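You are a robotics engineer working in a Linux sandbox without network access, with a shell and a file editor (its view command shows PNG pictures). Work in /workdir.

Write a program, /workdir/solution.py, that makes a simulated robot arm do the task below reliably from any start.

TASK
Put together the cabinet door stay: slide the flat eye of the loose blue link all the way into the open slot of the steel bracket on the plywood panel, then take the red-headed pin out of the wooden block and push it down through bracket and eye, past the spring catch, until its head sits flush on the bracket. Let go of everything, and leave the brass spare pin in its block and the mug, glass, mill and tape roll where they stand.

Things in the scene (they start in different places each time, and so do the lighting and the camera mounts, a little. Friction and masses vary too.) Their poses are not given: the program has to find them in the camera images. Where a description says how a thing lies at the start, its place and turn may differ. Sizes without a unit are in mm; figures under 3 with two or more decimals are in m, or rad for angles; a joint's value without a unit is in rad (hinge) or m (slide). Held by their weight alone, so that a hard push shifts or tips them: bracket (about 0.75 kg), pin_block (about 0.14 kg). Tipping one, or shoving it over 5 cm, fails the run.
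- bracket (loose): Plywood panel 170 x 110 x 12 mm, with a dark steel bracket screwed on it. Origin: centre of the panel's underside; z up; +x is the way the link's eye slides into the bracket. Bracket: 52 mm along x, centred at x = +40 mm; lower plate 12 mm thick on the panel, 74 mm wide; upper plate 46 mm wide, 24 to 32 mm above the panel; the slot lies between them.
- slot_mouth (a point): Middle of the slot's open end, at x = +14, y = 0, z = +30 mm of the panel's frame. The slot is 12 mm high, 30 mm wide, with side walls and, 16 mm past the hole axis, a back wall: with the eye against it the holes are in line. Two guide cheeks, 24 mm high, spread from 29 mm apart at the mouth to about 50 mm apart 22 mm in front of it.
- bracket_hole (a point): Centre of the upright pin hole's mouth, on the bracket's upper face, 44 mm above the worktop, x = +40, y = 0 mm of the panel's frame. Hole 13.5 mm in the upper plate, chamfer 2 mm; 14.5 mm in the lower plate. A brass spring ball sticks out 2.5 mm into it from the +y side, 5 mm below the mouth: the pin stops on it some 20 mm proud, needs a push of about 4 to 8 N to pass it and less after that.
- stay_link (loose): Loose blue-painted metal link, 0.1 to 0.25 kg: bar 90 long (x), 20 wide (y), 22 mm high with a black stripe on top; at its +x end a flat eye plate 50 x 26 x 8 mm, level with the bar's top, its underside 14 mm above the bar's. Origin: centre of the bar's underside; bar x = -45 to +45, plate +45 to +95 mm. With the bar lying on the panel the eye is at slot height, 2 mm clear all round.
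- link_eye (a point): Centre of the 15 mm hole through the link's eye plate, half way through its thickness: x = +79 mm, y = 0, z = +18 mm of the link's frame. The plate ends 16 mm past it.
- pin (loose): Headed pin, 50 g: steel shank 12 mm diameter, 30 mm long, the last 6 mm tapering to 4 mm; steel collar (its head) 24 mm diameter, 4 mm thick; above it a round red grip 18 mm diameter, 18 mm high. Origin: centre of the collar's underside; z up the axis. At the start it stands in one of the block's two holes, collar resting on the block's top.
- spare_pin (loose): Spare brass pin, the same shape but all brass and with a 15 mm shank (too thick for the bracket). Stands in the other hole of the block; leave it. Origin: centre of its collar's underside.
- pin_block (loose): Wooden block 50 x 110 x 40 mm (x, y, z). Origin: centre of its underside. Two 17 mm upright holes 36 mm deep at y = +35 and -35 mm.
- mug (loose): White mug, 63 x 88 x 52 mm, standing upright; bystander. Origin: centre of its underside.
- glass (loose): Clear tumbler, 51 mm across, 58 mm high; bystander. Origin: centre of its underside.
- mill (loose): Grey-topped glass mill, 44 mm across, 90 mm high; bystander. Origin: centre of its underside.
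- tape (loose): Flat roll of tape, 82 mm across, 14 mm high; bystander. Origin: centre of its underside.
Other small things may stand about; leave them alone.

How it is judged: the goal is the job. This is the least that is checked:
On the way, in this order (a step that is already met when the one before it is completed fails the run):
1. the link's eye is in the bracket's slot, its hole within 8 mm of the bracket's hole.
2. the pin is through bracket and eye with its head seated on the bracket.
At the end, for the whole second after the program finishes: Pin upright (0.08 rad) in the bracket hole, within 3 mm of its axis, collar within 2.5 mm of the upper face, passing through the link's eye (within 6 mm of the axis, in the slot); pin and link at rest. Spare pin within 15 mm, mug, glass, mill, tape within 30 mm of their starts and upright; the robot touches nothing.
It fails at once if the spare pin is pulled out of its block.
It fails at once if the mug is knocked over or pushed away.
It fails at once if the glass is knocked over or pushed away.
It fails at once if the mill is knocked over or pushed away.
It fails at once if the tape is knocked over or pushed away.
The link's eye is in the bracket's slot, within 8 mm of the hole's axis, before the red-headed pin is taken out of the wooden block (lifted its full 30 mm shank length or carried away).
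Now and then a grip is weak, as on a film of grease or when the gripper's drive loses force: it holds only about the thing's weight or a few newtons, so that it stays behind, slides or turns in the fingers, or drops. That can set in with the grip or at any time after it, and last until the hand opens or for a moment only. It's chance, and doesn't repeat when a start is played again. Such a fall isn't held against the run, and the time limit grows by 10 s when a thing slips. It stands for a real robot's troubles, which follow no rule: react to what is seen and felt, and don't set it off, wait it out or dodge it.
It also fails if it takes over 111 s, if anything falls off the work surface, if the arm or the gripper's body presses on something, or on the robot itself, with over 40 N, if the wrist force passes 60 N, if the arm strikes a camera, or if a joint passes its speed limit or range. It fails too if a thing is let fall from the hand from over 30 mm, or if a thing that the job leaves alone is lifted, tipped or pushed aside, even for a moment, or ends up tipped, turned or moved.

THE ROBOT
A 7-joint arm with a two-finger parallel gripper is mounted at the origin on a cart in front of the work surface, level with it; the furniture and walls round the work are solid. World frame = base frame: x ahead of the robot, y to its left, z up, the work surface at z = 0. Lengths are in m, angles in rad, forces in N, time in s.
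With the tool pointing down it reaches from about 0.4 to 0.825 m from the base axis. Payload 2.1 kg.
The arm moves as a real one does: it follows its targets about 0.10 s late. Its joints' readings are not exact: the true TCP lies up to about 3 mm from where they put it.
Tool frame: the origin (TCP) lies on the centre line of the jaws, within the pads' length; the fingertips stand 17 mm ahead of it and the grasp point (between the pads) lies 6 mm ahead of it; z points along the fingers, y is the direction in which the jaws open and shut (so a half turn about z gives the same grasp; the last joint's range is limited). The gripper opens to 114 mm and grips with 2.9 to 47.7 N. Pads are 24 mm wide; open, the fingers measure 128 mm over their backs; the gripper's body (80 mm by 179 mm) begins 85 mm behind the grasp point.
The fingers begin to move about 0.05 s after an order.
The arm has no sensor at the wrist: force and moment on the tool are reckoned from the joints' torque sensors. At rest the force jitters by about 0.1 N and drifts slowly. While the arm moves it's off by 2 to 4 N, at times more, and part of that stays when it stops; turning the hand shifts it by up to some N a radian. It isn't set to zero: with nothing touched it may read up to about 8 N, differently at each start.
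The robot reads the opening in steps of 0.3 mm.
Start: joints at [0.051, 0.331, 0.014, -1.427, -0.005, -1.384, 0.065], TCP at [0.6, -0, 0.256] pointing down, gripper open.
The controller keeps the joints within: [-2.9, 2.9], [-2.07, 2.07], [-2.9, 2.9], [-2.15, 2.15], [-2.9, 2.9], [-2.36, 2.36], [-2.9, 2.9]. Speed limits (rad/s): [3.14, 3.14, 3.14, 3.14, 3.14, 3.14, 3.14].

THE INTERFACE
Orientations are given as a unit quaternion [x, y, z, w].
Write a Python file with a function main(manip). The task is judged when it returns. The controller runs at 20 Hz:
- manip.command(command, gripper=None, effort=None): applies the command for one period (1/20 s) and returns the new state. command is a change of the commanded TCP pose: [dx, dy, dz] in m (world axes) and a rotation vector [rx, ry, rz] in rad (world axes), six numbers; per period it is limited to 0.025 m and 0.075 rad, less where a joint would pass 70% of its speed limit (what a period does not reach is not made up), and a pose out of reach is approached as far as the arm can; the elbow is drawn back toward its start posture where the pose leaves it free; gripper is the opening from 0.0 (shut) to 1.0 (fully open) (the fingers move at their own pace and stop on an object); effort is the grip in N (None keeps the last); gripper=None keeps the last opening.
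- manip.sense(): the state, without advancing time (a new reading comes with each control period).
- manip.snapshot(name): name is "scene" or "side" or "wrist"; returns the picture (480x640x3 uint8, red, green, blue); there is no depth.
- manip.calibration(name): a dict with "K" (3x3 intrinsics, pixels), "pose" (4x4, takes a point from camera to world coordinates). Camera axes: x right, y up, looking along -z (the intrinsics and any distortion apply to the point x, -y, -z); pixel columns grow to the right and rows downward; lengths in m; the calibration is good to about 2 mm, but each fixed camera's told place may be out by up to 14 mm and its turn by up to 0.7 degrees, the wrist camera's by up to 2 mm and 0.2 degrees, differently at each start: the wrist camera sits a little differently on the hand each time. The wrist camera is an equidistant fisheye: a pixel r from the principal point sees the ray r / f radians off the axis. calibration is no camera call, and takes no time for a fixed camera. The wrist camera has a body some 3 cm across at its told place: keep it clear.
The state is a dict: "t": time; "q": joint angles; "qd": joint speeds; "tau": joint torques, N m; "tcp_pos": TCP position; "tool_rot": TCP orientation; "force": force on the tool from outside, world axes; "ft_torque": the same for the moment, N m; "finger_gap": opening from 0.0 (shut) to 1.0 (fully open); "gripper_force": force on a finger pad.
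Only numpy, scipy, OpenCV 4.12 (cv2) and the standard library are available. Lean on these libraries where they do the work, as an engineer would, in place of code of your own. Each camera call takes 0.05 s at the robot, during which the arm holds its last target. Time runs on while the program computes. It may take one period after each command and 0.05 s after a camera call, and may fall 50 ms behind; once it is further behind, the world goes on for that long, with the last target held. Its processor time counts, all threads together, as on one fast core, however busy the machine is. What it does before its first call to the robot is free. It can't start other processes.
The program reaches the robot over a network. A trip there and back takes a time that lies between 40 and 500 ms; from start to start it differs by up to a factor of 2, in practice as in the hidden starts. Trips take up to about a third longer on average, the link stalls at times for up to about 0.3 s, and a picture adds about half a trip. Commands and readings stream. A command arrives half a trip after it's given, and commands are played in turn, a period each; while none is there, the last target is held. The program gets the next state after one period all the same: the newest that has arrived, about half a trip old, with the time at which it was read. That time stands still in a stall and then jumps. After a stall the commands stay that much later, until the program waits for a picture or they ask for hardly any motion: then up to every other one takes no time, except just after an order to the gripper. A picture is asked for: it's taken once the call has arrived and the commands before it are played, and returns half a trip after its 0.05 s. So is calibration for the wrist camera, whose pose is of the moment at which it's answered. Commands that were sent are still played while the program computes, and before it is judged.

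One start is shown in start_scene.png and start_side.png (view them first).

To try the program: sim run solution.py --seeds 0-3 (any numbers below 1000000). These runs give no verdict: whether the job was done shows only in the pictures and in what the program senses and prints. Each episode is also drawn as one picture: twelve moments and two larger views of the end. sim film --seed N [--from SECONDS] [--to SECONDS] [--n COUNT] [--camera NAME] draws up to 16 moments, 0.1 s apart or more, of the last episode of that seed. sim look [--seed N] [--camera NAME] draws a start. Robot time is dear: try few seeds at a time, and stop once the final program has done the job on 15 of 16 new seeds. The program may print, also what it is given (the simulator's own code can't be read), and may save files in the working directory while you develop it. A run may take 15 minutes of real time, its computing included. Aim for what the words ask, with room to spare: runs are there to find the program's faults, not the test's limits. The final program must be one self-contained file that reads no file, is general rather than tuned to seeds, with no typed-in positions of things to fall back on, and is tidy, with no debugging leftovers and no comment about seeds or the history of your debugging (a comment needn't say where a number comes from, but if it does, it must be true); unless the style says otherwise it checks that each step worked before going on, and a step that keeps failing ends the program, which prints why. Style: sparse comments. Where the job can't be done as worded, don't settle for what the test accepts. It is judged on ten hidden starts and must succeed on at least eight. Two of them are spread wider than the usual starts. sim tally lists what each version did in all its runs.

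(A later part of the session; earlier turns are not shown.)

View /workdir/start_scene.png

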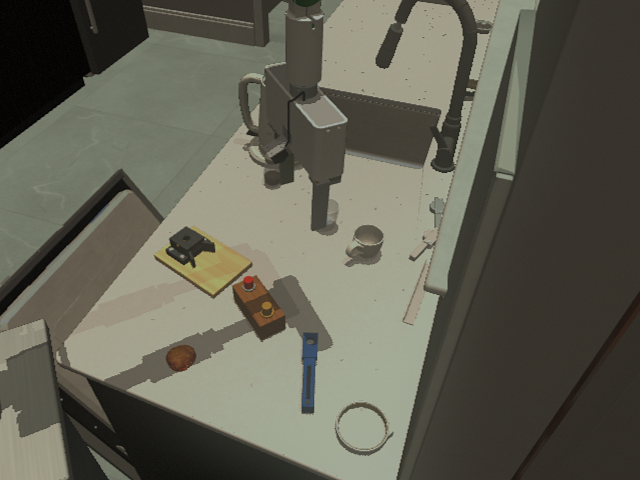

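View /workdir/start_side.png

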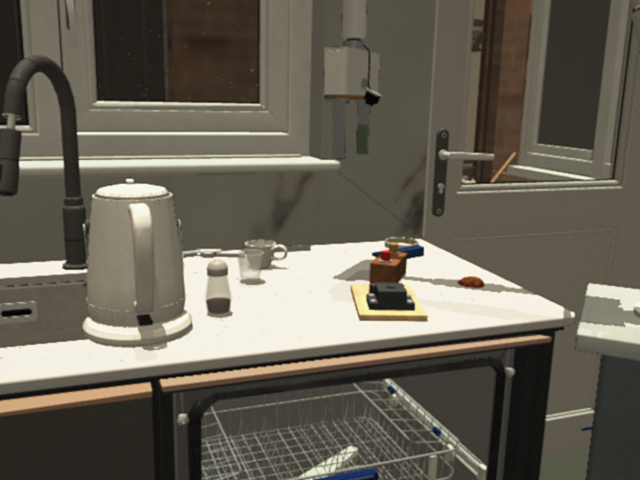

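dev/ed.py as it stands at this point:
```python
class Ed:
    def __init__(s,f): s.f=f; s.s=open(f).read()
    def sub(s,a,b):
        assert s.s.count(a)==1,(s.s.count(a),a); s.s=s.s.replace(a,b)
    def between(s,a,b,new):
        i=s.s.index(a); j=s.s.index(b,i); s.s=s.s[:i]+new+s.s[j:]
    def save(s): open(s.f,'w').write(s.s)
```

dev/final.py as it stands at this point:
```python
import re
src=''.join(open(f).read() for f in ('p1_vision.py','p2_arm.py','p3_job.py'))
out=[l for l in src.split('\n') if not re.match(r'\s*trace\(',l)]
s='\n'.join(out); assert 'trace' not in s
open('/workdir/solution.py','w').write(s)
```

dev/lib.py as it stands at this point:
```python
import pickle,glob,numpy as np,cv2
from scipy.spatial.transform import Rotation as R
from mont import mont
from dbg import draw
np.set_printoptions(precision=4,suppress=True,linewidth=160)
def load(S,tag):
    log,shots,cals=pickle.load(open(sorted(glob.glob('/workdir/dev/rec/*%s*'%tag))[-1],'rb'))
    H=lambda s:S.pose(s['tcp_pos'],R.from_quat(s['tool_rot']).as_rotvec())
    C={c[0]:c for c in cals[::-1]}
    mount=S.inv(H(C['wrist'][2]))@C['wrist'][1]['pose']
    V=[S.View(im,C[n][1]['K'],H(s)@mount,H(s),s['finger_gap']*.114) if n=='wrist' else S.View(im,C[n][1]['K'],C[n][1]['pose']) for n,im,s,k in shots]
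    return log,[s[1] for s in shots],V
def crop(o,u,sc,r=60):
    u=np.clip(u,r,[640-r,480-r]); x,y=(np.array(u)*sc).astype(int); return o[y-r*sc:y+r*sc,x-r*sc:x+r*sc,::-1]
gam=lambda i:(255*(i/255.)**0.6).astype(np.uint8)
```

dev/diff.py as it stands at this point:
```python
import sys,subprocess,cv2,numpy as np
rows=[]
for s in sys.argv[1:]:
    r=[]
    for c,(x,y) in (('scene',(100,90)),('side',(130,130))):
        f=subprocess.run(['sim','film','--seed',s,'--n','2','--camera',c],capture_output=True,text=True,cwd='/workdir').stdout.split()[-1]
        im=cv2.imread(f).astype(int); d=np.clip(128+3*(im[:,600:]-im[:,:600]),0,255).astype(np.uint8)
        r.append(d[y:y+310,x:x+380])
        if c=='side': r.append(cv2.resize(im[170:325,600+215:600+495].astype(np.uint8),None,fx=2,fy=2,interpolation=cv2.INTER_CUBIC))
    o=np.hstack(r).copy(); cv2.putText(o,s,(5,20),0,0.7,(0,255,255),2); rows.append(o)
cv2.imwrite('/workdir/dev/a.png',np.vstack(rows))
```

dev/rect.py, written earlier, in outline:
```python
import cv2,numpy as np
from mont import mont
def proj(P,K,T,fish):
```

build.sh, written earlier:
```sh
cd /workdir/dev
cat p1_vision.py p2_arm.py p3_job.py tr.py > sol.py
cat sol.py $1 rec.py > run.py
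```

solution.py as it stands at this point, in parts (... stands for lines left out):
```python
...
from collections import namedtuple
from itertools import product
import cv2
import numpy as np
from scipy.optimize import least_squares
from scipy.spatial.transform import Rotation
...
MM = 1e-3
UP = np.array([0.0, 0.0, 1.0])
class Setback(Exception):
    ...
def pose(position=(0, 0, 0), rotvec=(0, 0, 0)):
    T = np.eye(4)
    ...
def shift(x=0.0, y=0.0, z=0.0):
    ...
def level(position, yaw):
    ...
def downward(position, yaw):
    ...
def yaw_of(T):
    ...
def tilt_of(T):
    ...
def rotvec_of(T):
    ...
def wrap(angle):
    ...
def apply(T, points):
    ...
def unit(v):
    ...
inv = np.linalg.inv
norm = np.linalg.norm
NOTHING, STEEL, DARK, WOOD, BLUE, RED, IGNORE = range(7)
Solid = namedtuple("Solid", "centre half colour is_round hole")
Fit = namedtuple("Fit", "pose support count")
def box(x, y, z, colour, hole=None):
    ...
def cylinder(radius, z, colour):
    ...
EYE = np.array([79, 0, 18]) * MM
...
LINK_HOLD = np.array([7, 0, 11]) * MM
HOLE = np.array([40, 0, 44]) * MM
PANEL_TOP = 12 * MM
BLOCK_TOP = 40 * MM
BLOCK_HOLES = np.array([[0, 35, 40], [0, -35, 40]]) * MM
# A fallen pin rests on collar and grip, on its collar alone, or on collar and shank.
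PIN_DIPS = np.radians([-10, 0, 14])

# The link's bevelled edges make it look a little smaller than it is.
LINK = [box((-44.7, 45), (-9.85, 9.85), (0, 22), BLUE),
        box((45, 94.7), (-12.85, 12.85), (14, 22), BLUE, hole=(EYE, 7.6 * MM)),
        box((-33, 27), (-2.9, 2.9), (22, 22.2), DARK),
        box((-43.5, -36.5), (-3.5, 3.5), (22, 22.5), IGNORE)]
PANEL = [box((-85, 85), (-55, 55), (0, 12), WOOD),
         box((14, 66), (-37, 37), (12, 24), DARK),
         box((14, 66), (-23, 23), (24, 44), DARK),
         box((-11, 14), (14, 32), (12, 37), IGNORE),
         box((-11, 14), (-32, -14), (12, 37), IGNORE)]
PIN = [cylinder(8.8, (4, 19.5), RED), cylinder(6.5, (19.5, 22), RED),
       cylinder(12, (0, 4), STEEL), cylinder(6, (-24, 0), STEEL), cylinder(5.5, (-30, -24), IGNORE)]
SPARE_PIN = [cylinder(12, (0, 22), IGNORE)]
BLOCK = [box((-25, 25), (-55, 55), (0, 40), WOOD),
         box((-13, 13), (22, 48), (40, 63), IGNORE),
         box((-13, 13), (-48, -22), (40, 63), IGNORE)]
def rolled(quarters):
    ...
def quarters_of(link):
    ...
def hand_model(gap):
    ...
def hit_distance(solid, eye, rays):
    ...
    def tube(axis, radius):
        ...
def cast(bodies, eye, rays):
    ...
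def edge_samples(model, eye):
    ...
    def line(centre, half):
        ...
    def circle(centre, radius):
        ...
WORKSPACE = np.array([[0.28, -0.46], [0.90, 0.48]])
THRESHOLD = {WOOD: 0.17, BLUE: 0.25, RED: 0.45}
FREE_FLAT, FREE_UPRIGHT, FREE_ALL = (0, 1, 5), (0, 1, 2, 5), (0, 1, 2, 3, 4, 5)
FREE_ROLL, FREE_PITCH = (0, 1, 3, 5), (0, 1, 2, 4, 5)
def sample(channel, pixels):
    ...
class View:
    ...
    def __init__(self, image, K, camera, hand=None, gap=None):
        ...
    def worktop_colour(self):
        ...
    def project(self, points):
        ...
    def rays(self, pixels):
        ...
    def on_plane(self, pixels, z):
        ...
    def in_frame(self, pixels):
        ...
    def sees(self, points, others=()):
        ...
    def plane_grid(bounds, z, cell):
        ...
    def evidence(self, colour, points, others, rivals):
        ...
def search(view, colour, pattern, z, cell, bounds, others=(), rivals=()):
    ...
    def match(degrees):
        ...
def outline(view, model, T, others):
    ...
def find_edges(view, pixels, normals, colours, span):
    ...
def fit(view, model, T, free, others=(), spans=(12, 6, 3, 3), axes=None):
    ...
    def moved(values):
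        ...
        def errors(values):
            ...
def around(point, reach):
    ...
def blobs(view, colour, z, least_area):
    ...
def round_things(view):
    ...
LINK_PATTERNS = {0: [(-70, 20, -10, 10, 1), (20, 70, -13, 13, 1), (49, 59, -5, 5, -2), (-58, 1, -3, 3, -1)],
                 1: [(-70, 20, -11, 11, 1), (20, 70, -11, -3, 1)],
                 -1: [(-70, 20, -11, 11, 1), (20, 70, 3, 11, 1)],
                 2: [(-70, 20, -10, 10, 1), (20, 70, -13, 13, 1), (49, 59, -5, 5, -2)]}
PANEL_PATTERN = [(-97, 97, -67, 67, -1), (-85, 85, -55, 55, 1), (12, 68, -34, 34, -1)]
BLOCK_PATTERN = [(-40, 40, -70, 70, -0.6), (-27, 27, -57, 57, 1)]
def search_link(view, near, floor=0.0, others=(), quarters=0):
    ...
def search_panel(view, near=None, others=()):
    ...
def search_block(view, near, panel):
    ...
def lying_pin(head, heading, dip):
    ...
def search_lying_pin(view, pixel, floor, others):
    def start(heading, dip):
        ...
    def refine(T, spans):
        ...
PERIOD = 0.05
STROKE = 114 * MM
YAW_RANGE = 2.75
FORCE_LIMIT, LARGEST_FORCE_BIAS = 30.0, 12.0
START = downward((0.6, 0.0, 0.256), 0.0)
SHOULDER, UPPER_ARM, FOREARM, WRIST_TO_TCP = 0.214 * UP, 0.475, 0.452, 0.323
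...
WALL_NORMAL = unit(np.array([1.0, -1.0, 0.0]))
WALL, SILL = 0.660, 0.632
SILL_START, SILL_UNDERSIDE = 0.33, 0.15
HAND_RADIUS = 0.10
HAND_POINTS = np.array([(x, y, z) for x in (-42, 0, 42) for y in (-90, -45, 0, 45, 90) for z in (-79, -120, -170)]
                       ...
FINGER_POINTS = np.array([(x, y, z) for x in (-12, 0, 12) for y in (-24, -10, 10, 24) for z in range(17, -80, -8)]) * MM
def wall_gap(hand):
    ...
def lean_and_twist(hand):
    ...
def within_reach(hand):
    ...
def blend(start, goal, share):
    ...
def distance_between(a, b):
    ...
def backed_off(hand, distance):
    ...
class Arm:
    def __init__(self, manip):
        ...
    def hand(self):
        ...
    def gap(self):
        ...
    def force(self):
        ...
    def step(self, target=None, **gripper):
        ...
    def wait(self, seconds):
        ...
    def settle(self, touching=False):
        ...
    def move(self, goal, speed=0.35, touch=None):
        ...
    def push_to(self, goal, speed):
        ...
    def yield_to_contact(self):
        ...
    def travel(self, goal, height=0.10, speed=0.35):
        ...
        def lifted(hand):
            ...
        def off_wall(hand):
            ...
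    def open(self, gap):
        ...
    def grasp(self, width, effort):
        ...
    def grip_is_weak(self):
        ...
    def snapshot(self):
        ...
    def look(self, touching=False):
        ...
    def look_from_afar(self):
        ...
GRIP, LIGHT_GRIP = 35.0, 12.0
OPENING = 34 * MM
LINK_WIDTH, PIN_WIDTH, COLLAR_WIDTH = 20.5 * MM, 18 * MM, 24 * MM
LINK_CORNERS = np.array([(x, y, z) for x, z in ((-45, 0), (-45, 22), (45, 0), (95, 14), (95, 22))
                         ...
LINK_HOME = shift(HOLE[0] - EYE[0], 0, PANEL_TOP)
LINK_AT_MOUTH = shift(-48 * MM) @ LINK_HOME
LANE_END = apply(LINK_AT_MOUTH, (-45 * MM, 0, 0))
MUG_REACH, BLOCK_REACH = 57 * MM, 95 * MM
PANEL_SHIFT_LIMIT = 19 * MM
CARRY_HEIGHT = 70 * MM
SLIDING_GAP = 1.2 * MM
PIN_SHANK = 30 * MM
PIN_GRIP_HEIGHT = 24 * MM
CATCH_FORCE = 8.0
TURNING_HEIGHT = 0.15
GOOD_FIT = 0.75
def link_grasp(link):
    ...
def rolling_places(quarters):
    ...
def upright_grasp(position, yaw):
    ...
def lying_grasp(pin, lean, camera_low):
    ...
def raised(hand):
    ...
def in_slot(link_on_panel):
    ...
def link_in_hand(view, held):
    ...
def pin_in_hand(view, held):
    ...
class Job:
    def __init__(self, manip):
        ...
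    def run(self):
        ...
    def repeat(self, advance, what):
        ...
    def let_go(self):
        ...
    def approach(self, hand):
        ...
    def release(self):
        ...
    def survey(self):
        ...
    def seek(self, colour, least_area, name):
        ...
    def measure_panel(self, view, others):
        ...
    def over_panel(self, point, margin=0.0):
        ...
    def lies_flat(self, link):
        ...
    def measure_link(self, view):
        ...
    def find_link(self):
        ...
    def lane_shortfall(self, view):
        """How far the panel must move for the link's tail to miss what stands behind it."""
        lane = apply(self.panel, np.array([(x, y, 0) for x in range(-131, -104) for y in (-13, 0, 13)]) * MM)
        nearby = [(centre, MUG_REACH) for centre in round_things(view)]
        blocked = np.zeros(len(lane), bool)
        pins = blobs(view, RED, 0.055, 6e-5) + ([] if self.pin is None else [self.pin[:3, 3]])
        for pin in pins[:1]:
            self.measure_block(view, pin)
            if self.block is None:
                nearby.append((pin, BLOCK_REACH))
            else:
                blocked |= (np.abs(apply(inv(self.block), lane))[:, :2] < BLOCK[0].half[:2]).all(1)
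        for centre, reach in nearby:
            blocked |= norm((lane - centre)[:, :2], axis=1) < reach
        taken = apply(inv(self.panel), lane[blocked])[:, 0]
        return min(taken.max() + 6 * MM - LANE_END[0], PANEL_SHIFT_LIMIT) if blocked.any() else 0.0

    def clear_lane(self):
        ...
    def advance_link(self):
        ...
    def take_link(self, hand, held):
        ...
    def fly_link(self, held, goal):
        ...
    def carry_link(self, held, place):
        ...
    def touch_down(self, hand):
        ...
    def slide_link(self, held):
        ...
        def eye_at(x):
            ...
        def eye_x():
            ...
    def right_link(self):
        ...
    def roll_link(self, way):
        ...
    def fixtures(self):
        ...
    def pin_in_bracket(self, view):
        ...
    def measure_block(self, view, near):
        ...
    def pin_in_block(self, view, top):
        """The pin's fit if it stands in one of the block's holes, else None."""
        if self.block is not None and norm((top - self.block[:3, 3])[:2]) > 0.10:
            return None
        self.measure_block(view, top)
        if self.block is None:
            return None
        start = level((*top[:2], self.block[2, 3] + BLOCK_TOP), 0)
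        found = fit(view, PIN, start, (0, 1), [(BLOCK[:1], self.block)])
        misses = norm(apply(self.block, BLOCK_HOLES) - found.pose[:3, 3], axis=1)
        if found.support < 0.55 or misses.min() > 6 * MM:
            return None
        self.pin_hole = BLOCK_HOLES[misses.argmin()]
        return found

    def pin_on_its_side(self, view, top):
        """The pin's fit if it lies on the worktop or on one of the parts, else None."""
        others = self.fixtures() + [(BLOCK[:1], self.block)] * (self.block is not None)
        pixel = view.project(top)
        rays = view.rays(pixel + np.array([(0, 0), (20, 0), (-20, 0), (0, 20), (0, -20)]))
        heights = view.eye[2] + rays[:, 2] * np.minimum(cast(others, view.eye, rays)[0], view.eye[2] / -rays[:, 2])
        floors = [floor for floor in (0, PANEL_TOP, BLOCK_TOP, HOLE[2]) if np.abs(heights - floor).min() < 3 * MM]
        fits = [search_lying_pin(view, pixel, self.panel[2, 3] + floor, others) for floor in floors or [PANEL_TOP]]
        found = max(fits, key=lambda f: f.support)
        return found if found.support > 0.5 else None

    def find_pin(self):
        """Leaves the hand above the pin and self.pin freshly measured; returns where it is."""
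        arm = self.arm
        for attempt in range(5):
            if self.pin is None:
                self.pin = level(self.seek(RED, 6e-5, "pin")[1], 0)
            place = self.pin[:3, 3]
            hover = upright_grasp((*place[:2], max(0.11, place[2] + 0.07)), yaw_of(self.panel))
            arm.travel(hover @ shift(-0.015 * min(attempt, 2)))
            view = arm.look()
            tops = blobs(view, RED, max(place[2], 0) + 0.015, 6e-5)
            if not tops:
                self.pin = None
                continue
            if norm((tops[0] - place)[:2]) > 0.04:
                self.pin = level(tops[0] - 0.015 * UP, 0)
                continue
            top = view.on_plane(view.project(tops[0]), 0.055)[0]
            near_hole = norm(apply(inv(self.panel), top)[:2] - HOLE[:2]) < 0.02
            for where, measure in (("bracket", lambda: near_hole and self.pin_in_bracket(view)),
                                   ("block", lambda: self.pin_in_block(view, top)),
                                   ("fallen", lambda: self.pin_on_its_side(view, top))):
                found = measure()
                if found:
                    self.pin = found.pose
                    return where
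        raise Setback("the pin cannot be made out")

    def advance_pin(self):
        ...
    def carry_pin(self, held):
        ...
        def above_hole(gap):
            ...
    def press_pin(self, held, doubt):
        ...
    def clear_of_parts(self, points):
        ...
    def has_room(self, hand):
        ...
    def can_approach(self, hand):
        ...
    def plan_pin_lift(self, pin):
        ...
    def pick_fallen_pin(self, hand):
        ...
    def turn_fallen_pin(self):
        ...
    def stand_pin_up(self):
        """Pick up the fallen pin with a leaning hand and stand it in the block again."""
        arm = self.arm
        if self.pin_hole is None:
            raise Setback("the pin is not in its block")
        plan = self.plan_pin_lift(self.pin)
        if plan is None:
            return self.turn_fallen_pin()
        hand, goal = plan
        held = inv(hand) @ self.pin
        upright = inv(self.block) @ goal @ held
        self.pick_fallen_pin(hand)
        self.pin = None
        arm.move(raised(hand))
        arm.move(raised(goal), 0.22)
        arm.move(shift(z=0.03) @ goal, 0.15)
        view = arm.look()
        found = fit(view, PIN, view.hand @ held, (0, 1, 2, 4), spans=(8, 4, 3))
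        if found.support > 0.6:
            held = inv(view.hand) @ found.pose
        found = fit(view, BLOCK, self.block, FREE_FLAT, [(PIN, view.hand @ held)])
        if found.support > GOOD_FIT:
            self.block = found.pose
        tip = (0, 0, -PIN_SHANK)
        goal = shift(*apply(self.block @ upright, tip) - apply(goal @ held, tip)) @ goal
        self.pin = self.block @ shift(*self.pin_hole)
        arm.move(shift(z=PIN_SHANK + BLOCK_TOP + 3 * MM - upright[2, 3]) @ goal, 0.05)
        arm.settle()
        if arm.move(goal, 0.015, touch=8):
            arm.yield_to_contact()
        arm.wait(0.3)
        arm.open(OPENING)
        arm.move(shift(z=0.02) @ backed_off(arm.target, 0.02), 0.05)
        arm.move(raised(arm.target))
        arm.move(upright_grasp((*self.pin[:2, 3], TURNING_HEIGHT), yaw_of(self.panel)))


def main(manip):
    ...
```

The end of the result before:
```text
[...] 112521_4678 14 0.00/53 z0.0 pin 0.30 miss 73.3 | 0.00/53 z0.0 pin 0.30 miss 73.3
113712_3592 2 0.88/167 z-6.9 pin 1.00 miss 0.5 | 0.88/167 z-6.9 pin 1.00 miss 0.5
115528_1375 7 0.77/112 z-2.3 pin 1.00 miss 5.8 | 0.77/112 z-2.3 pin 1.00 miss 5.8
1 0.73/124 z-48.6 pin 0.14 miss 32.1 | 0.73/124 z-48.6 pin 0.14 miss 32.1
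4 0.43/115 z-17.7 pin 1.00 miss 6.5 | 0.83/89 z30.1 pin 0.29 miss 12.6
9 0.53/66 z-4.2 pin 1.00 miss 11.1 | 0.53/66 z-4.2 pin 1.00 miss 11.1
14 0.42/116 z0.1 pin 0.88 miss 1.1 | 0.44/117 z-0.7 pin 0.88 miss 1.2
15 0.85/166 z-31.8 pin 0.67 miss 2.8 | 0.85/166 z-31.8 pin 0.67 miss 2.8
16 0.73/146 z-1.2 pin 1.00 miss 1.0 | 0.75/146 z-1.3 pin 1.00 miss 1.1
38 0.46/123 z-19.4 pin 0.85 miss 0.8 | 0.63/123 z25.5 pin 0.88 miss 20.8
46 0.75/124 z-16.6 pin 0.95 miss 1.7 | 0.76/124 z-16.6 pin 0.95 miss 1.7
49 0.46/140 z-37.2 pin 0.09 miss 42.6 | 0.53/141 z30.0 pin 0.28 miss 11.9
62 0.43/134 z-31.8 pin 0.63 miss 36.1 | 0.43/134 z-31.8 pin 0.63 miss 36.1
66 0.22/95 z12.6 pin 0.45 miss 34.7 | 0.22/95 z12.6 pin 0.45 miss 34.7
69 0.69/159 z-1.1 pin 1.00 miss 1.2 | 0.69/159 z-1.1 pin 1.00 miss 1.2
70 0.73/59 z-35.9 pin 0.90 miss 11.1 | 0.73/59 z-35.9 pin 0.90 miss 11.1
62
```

```bash
cd /workdir/dev; cat > /tmp/e.py <<'E'
from ed import Ed
e=Ed('p3_job.py')
e.between('''        if self.block is None:
            return None
        start = level((*top''','    def pin_on_its_side','''        block = self.block
        if block is None:
            block = shift(z=self.panel[2, 3]) @ search_block(view, top, self.panel)[0]
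        found = fit(view, PIN, level((*top[:2], block[2, 3] + BLOCK_TOP), 0), (0, 1), [(BLOCK[:1], block)])
        trace("pin in block", found, inv(block))
        hole = min(BLOCK_HOLES, key=lambda at: norm(apply(block, at) - found.pose[:3, 3]))
        miss = found.pose[:3, 3] - apply(block, hole)
        # The fingers hide much of the block, so a clear sight of the pin counts for more.
        if found.support < 0.55 or norm(miss) > (20 if found.support > 0.85 else 6) * MM:
            return None
        self.block, self.pin_hole = shift(*miss) @ block, hole
        return found

''')
e.sub('''            hover = upright_grasp((*place[:2], max(0.11, place[2] + 0.07)), yaw_of(self.panel))
            arm.travel(hover @ shift(-0.015 * min(attempt, 2)))
''','''            hover = upright_grasp((*place[:2], max(0.11, place[2] + 0.07)), yaw_of(self.panel))
            arm.travel(upright_grasp(apply(hover, (-0.015 * min(attempt, 3), 0, 0)), yaw_of(hover)))
''')
e.sub('''lambda: self.pin_on_its_side(view, top))):''','''lambda: was_in_block and self.pin_on_its_side(view, top))):''')
e.sub('''            for where, measure in''','''            was_in_block = self.pin_hole is not None
            for where, measure in''')
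e.sub('''        if self.pin_hole is None:
            raise Setback("the pin is not in its block")
''','')
e.save()
E
PYTHONPATH=. python3 /tmp/e.py && sh build.sh && python3 final.py && cat > t23.py <<'E'
import sol as S,glob
from lib import *
S.trace=lambda *a:None
for f in sorted(glob.glob('rec/*'))[2:]:
    tag=f[4:-4]; log,I,V=load(S,tag)
    P=S.search_panel(V[1])[0]; n=S.fit(V[0],S.PANEL,S.search_panel(V[0])[0],S.FREE_FLAT)
    if n.support>.75: P=n.pose
    r=[]
    for i,v in enumerate(V):
        if v.hand is None: continue
        for pin in S.blobs(v,S.RED,0.055,6e-5)[:1]:
            if S.norm((pin-v.hand[:3,3])[:2])<0.03 and 0.10<v.hand[2,3]<0.125 and S.norm(S.apply(S.inv(P),pin)[:2]-S.HOLE[:2])>0.05:
                res=[]
                for blind in (0,1):
                    j=S.Job.__new__(S.Job); j.panel=P; j.block=None
                    if blind: j.measure_block=lambda *a:None
                    x=j.pin_in_block(v,pin); res.append(None if x is None else (x.pose[:3,3],S.yaw_of(j.block)))
                a,b=res
                r.append('%d:%s'%(i,'no/no' if a is None and b is None else 'MISMATCH' if a is None or b is None else '%.1fmm %.2frad'%(S.norm(a[0]-b[0])*1e3,abs(S.wrap(2*(a[1]-b[1]))/2))))
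    print(tag,r)
E
python3 t23.py; sed -n '/def find_pin/,/def advance_pin/p' ../solution.py; awk 'length>120' ../solution.py
```

```text
092849_7207 ['8:0.6mm 0.02rad']
092851_7839 ['9:0.2mm 0.02rad']
092853_4678 ['8:0.1mm 0.04rad']
092906_1775 []
093538_5766 ['7:1.9mm 0.01rad', '12:no/no', '13:no/no', '14:no/no', '15:no/no', '16:no/no']
093541_7207 ['7:0.6mm 0.05rad', '12:no/no', '13:no/no', '14:no/no', '15:no/no', '16:no/no']
093545_1775 ['8:2.0mm 0.05rad', '12:no/no', '13:no/no', '14:no/no', '15:no/no', '16:no/no']
095535_5766 ['7:1.9mm 0.01rad', '11:no/no', '13:1.8mm 0.01rad']
095544_1775 ['8:1.9mm 0.05rad', '12:no/no', '14:1.7mm 0.05rad']
095613_7207 ['9:0.6mm 0.05rad', '13:no/no', '15:0.4mm 0.06rad']
100138_7162 []
100143_1876 []
100202_9868 ['10:0.3mm 0.01rad', '18:0.3mm 0.01rad']
100228_2739 []
100927_7162 ['12:0.5mm 0.04rad']
100939_2739 ['11:0.6mm 0.05rad']
101028_1876 ['15:0.2mm 0.03rad']
112329_0139 ['7:0.1mm 0.05rad']
112413_1199 ['8:0.2mm 0.03rad']
112521_4678 ['9:0.1mm 0.04rad', '13:no/no', '14:no/no', '16:0.0mm 0.07rad']
113226_2553 ['12:1.6mm 0.05rad']
113650_6266 ['9:1.1mm 0.04rad']
113703_2553 ['8:1.7mm 0.04rad']
113712_3592 ['10:1.2mm 0.01rad']
114204_2553 ['8:1.7mm 0.04rad']
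114816_8926 ['9:0.6mm 0.06rad']
115528_1375 ['7:2.4mm 0.06rad']
    def find_pin(self):
        """Leaves the hand above the pin and self.pin freshly measured; returns where it is."""
        arm = self.arm
        for attempt in range(5):
            if self.pin is None:
                self.pin = level(self.seek(RED, 6e-5, "pin")[1], 0)
            place = self.pin[:3, 3]
            hover = upright_grasp((*place[:2], max(0.11, place[2] + 0.07)), yaw_of(self.panel))
            arm.travel(upright_grasp(apply(hover, (-0.015 * min(attempt, 3), 0, 0)), yaw_of(hover)))
            view = arm.look()
            tops = blobs(view, RED, max(place[2], 0) + 0.015, 6e-5)
            if not tops:
                self.pin = None
                continue
            if norm((tops[0] - place)[:2]) > 0.04:
                self.pin = level(tops[0] - 0.015 * UP, 0)
                continue
            top = view.on_plane(view.project(tops[0]), 0.055)[0]
            near_hole = norm(apply(inv(self.panel), top)[:2] - HOLE[:2]) < 0.02
            was_in_block = self.pin_hole is not None
            for where, measure in (("bracket", lambda: near_hole and self.pin_in_bracket(view)),
                                   ("block", lambda: self.pin_in_block(view, top)),
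                                   ("fallen", lambda: was_in_block and self.pin_on_its_side(view, top))):
                found = measure()
                if found:
                    self.pin = found.pose
                    return where
        raise Setback("the pin cannot be made out")

    def advance_pin(self):
```

```bash
cd /workdir/dev; sed -i "s/# The link's bevelled edges make it look a little smaller than it is./# In pictures the link's outline falls a little inside its stated size./" p1_vision.py; sh build.sh; python3 final.py; cd ..; grep -n '#' solution.py | grep -v -- '-----'; sim run solution.py --seeds 2000-2003; sim tally | tail -1; python3 dev/diff.py 2000 2001 2002 2003
```

View /workdir/dev/a.png

```text
75:# Where two surfaces meet, the later colour's picture channel shows the edge.
92:# Near the link's balance point, but far enough back for open fingers to clear the cheeks.
98:# A fallen pin rests on collar and grip, on its collar alone, or on collar and shank.
101:# In pictures the link's outline falls a little inside its stated size.
328:    # A colour ratio puts the edge too far to the dark side, so centre it on the plain change of colour.
397:# Keyed by the quarter turns the link has rolled about its length: upright, on either side, on its back.
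450:# The wall behind the worktop and its window sill, as distances along WALL_NORMAL.
549:        # More than joint friction explains: the controller has dropped part of a move.
724:        # Between leaning pads the link may or may not roll to lie flat against them.
870:        # Seen from above, a link on its back differs little from an upright one.
955:        # The slide needs a level link and the camera on the eye's side; else the link is laid down first.
1117:        # The fingers hide much of the block, so a clear sight of the pin counts for more.
1260:                # The bystanders stand at the back, so the hand should lie out toward the front.
seed 2000: ran (54.53 s, 1.34 s of it while the program computed)
  peaks (forces smoothed over 0.04 s; joint_speed as a share of its limit): {'wrist_N': 16.82, 'joint_speed': 0.37}
  printed:
    The link is in the slot and the pin is seated.
seed 2001: ran (41.43 s, 0.75 s of it while the program computed)
  peaks (forces smoothed over 0.04 s; joint_speed as a share of its limit): {'wrist_N': 13.13, 'joint_speed': 0.38}
  printed:
    The link is in the slot and the pin is seated.
seed 2002: ran (36.83 s, 0.92 s of it while the program computed)
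  peaks (forces smoothed over 0.04 s; joint_speed as a share of its limit): {'wrist_N': 12.63, 'joint_speed': 0.38}
  printed:
    The link is in the slot and the pin is seated.
seed 2003: ran (55.19 s, 1.04 s of it while the program computed)
  peaks (forces smoothed over 0.04 s; joint_speed as a share of its limit): {'wrist_N': 17.67, 'joint_speed': 0.38}
  printed:
    9.2 s, putting the link in the slot: it slipped out of the fingers
    The link is in the slot and the pin is seated.
seed 2000 drawn, picture: /workdir/pics/film_49_2000.png
seed 2001 drawn, picture: /workdir/pics/film_49_2001.png
seed 2002 drawn, picture: /workdir/pics/film_49_2002.png
seed 2003 drawn, picture: /workdir/pics/film_49_2003.png
4 run
version 14, solution.py as it stands: 4 runs, on seeds 2000-2003; peak wrist force 18 N, highest fall 0 mm, largest shift of a thing to be left alone 2 mm
```

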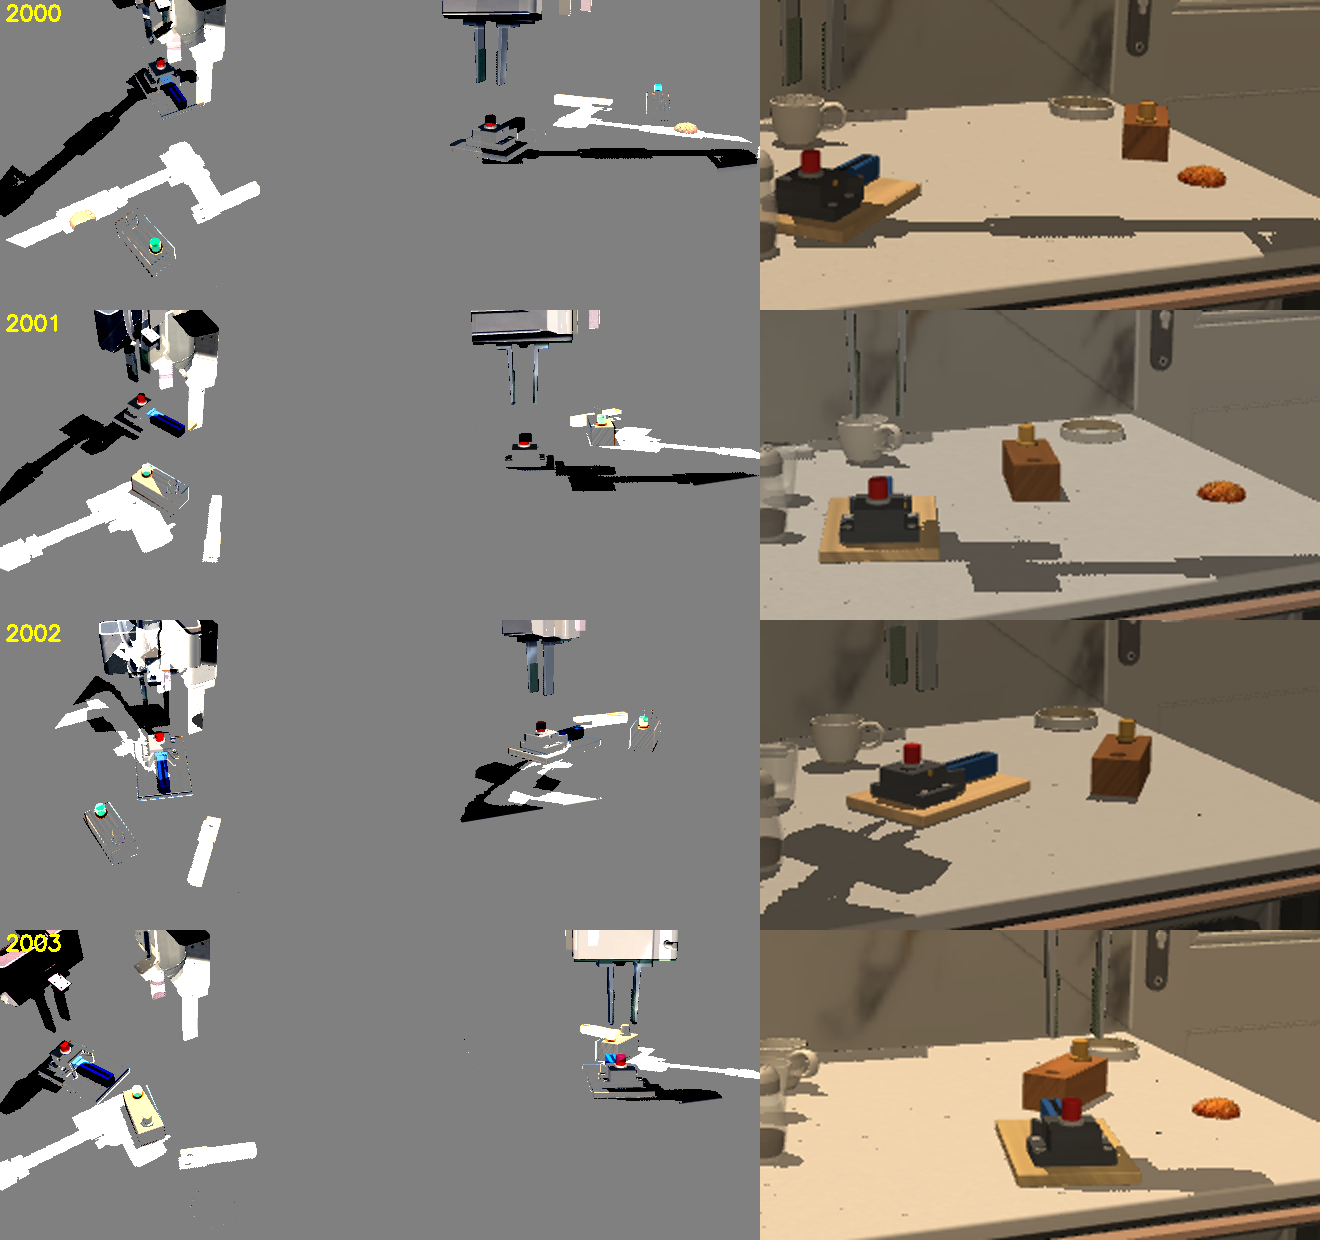

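```bash
cd /workdir; sim run solution.py --seeds 2004-2007; sim tally | tail -1; python3 dev/diff.py 2004 2005 2006 2007
```

View /workdir/dev/a.png

```text
seed 2004: ran (40.25 s, 0.78 s of it while the program computed)
  peaks (forces smoothed over 0.04 s; joint_speed as a share of its limit): {'wrist_N': 12.34, 'joint_speed': 0.36}
  printed:
    The link is in the slot and the pin is seated.
seed 2005: ran (48.21 s, 0.91 s of it while the program computed)
  peaks (forces smoothed over 0.04 s; joint_speed as a share of its limit): {'wrist_N': 16.84, 'joint_speed': 0.38}
  printed:
    The link is in the slot and the pin is seated.
seed 2006: ran (50.44 s, 0.82 s of it while the program computed)
  peaks (forces smoothed over 0.04 s; joint_speed as a share of its limit): {'wrist_N': 14.89, 'joint_speed': 0.37}
  printed:
    The link is in the slot and the pin is seated.
seed 2007: ran (37.88 s, 0.77 s of it while the program computed)
  peaks (forces smoothed over 0.04 s; joint_speed as a share of its limit): {'wrist_N': 14.39, 'joint_speed': 0.36}
  printed:
    The link is in the slot and the pin is seated.
seed 2004 drawn, picture: /workdir/pics/film_53_2004.png
seed 2005 drawn, picture: /workdir/pics/film_53_2005.png
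seed 2006 drawn, picture: /workdir/pics/film_53_2006.png
seed 2007 drawn, picture: /workdir/pics/film_53_2007.png
4 run
version 14, solution.py as it stands: 8 runs, on seeds 2000-2007; peak wrist force 18 N, highest fall 0 mm, largest shift of a thing to be left alone 2 mm
```

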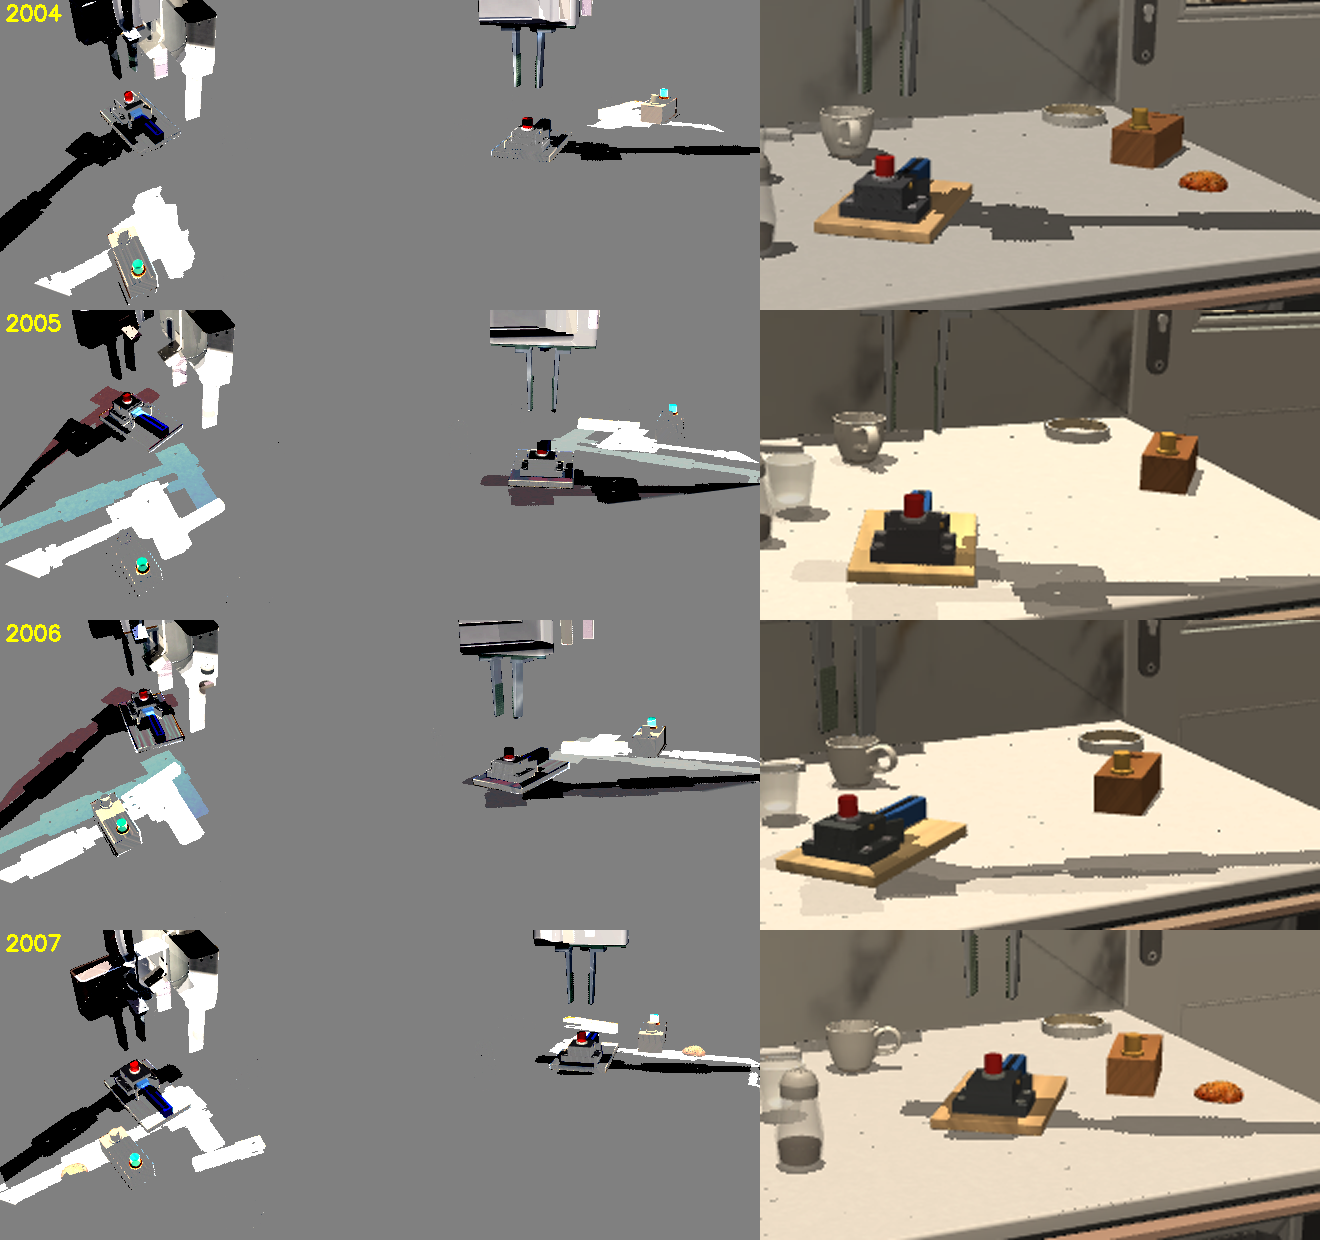

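```bash
cd /workdir; sim run solution.py --seeds 2008-2011; sim tally | tail -1; python3 dev/diff.py 2008 2009 2010 2011
```

View /workdir/dev/a.png

```text
seed 2008: ran (44.8 s, 0.76 s of it while the program computed)
  peaks (forces smoothed over 0.04 s; joint_speed as a share of its limit): {'wrist_N': 19.06, 'joint_speed': 0.38}
  printed:
    The link is in the slot and the pin is seated.
seed 2009: ran (40.98 s, 0.82 s of it while the program computed)
  peaks (forces smoothed over 0.04 s; joint_speed as a share of its limit): {'wrist_N': 17.28, 'joint_speed': 0.28}
  printed:
    The link is in the slot and the pin is seated.
seed 2010: ran (36.62 s, 0.74 s of it while the program computed)
  peaks (forces smoothed over 0.04 s; joint_speed as a share of its limit): {'wrist_N': 12.79, 'joint_speed': 0.35}
  printed:
    The link is in the slot and the pin is seated.
seed 2011: ran (37.42 s, 0.74 s of it while the program computed)
  peaks (forces smoothed over 0.04 s; joint_speed as a share of its limit): {'wrist_N': 12.77, 'joint_speed': 0.31}
  printed:
    The link is in the slot and the pin is seated.
seed 2008 drawn, picture: /workdir/pics/film_57_2008.png
seed 2009 drawn, picture: /workdir/pics/film_57_2009.png
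seed 2010 drawn, picture: /workdir/pics/film_57_2010.png
seed 2011 drawn, picture: /workdir/pics/film_57_2011.png
4 run
version 14, solution.py as it stands: 12 runs, on seeds 2000-2011; peak wrist force 19 N, highest fall 0 mm, largest shift of a thing to be left alone 2 mm
```

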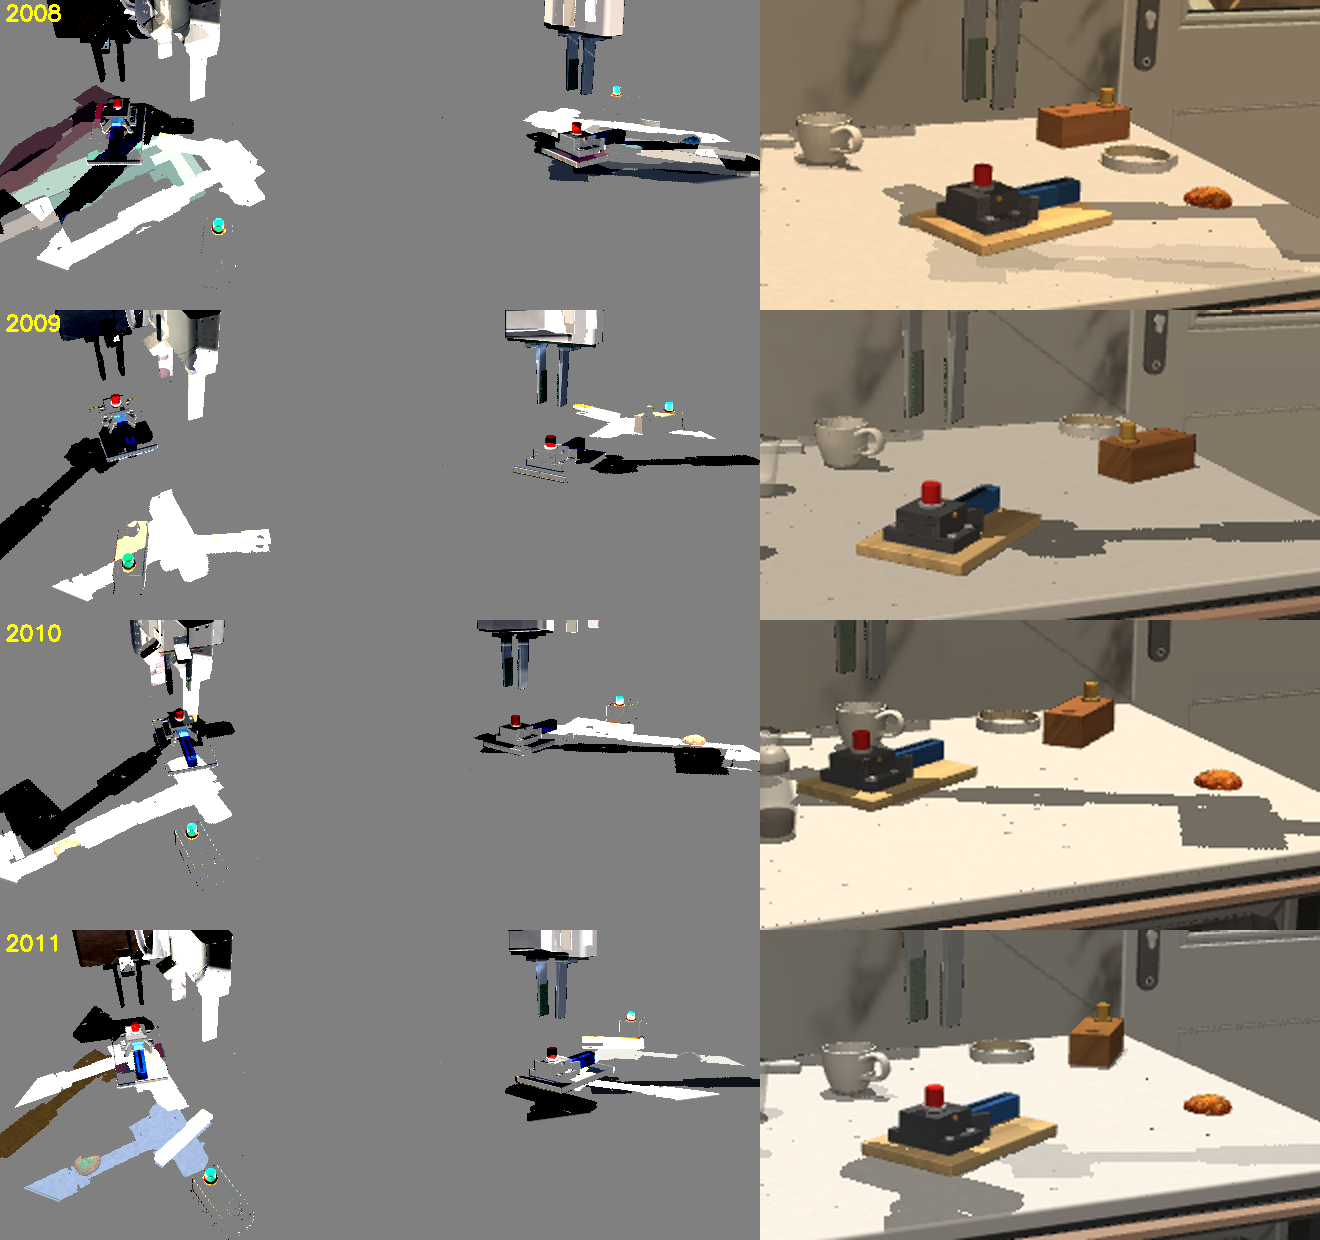

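```bash
cd /workdir; sim run solution.py --seeds 2012-2015; sim tally; python3 dev/diff.py 2012 2013 2014 2015
```

View /workdir/dev/a.png

```text
seed 2012: ran (45.14 s, 0.92 s of it while the program computed)
  peaks (forces smoothed over 0.04 s; joint_speed as a share of its limit): {'wrist_N': 16.88, 'joint_speed': 0.42}
  printed:
    27.7 s, putting the pin in: the grip is weak
    The link is in the slot and the pin is seated.
seed 2013: ran (2.63 s, 0.13 s of it while the program computed)
  peaks (forces smoothed over 0.04 s; joint_speed as a share of its limit): {'wrist_N': 0.16, 'joint_speed': 0.0}
  printed:
    0.7 s, putting the link in the slot: the link is too close to the wall to grasp
    0.9 s, putting the link in the slot: the link is too close to the wall to grasp
    1.0 s, putting the link in the slot: the link is too close to the wall to grasp
    1.0 s, putting the link in the slot: the link is too close to the wall to grasp
    1.1 s, putting the link in the slot: the link is too close to the wall to grasp
    1.1 s, putting the link in the slot: the link is too close to the wall to grasp
    Stopped: putting the link in the slot keeps failing: the link is too close to the wall to grasp
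seed 2014: ran (43.22 s, 0.72 s of it while the program computed)
  peaks (forces smoothed over 0.04 s; joint_speed as a share of its limit): {'wrist_N': 19.94, 'joint_speed': 0.38}
  printed:
    The link is in the slot and the pin is seated.
seed 2015: ran (44.63 s, 0.7 s of it while the program computed)
  peaks (forces smoothed over 0.04 s; joint_speed as a share of its limit): {'wrist_N': 16.38, 'joint_speed': 0.38}
  printed:
    The link is in the slot and the pin is seated.
seed 2012 drawn, picture: /workdir/pics/film_61_2012.png
seed 2013 drawn, picture: /workdir/pics/film_61_2013.png
seed 2014 drawn, picture: /workdir/pics/film_61_2014.png
seed 2015 drawn, picture: /workdir/pics/film_61_2015.png
4 run
versions 1-2: 2 runs
version 3, dev/run.py: 1 runs, on seeds 1; peak wrist force 2 N, highest fall 0 mm, largest shift of a thing to be left alone 1 mm
version 4, dev/run.py: 4 runs, on seeds 1,10,19,33; peak wrist force 16 N, highest fall 19 mm, largest shift of a thing to be left alone 21 mm
version 5, dev/run.py: 3 runs, on seeds 5,10,33; peak wrist force 12 N, highest fall 48 mm, largest shift of a thing to be left alone 0 mm
version 6, dev/run.py: 3 runs, on seeds 5,10,33; peak wrist force 18 N, highest fall 48 mm, largest shift of a thing to be left alone 1 mm
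version 7, dev/run.py: 4 runs, on seeds 12,17,26,65; peak wrist force 15 N, highest fall 44 mm, largest shift of a thing to be left alone 3 mm
version 8, dev/run.py: 3 runs, on seeds 17,26,65; peak wrist force 19 N, highest fall 53 mm, largest shift of a thing to be left alone 2 mm
version 9, dev/run.py: 4 runs, on seeds 1,36,43,69; peak wrist force 60 N, highest fall 46 mm, largest shift of a thing to be left alone 0 mm
version 10, dev/run.py: 3 runs, on seeds 36,53,73; peak wrist force 60 N, highest fall 2 mm, largest shift of a thing to be left alone 1 mm
version 11, dev/run.py: 3 runs, on seeds 36,53,73; peak wrist force 19 N, highest fall 0 mm, largest shift of a thing to be left alone 2 mm
version 12, dev/run.py: 3 runs, on seeds 73,1003,1011; peak wrist force 20 N, highest fall 0 mm, largest shift of a thing to be left alone 1 mm
version 13, solution.py: 12 runs, on seeds 1000-1011; peak wrist force 20 N, highest fall 0 mm, largest shift of a thing to be left alone 2 mm
version 14, solution.py as it stands: 16 runs, on seeds 2000-2015; peak wrist force 20 N, highest fall 0 mm, largest shift of a thing to be left alone 3 mm
```

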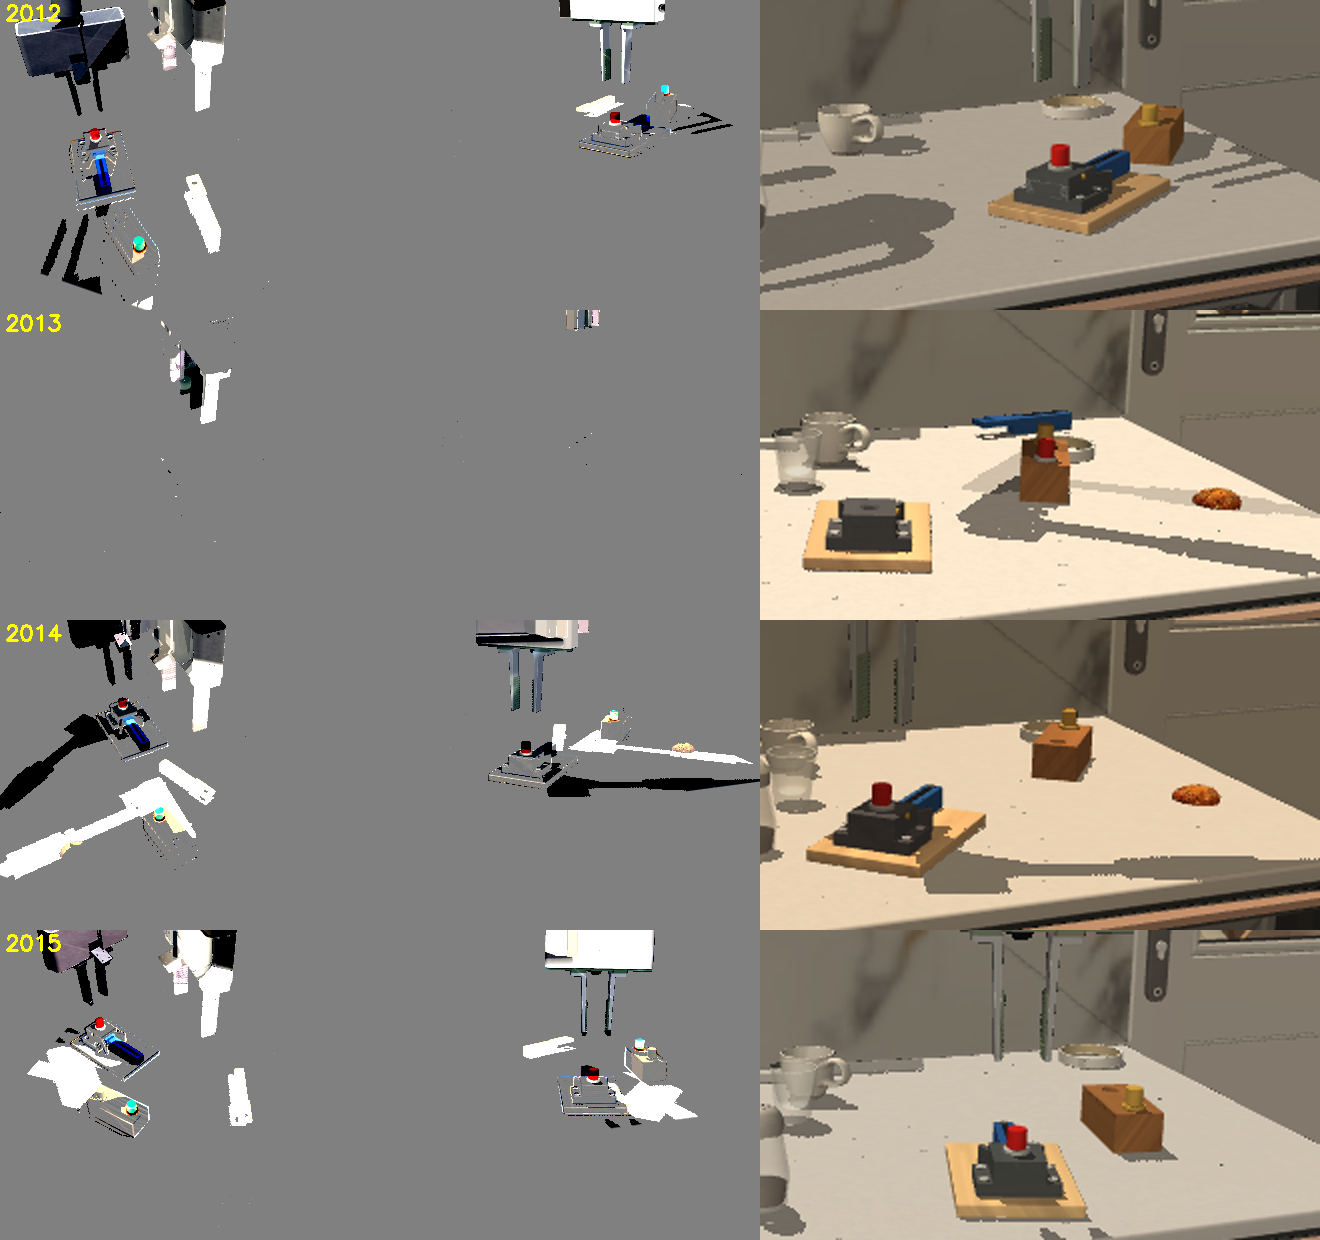

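```bash
cd /workdir; f=$(sim look --seed 2013 --camera scene | awk '{print $NF}'); cp $f dev/looks/s2013.png; cd dev; cat > t24.py <<'E'
import sol as S
from lib import *
from rect import *
def chk(f):
    v=S.View(cv2.imread(f)[...,::-1].copy(),Ks,Ts); p=S.blobs(v,S.BLUE,0.018,3e-4)
    if not p: return None
    L=S.search_link(v,p[0])[0]; d=S.WALL-S.apply(L,S.LINK_HOLD)@S.WALL_NORMAL
    ang=np.degrees(np.arcsin(abs(L[:3,0]@S.WALL_NORMAL)))
    try: S.link_grasp(L); ok=True
    except S.Setback: ok=False
    return ok,round(d*1e3),round(ang)
print(chk('looks/s2013.png'))
r=[chk(f'looks/scene_{s}.png') for s in range(1,221)]
print(sum(x is None for x in r),[(i+1,x) for i,x in enumerate(r) if x and not x[0]])
for ang in (0,15,30,45,90):
    for d in range(20,120,2):
        yaw=np.pi/4+np.radians(ang); c=np.array([.64,-.2,0]); c=c+S.WALL_NORMAL*(S.WALL-d*1e-3-c@S.WALL_NORMAL)
        try: S.link_grasp(S.level(c,yaw)@S.shift(-.007)); print(ang,d); break
        except S.Setback: pass
E
python3 t24.py; cd ..; python3 -m py_compile solution.py; grep -nE 'open\(|trace|seed|pickle' solution.py | grep -v 'arm.open\|def open'; rm -rf __pycache__; sim tally | tail -1
```

```text
(False, 21, 9)
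0 [(56, (False, 68, 15)), (73, (False, 48, 13)), (93, (False, 56, 9)), (130, (False, 55, 7)), (176, (False, 55, 31))]
0 66
15 72
30 66
45 56
90 20
version 14, solution.py as it stands: 16 runs, on seeds 2000-2015; peak wrist force 20 N, highest fall 0 mm, largest shift of a thing to be left alone 3 mm
```

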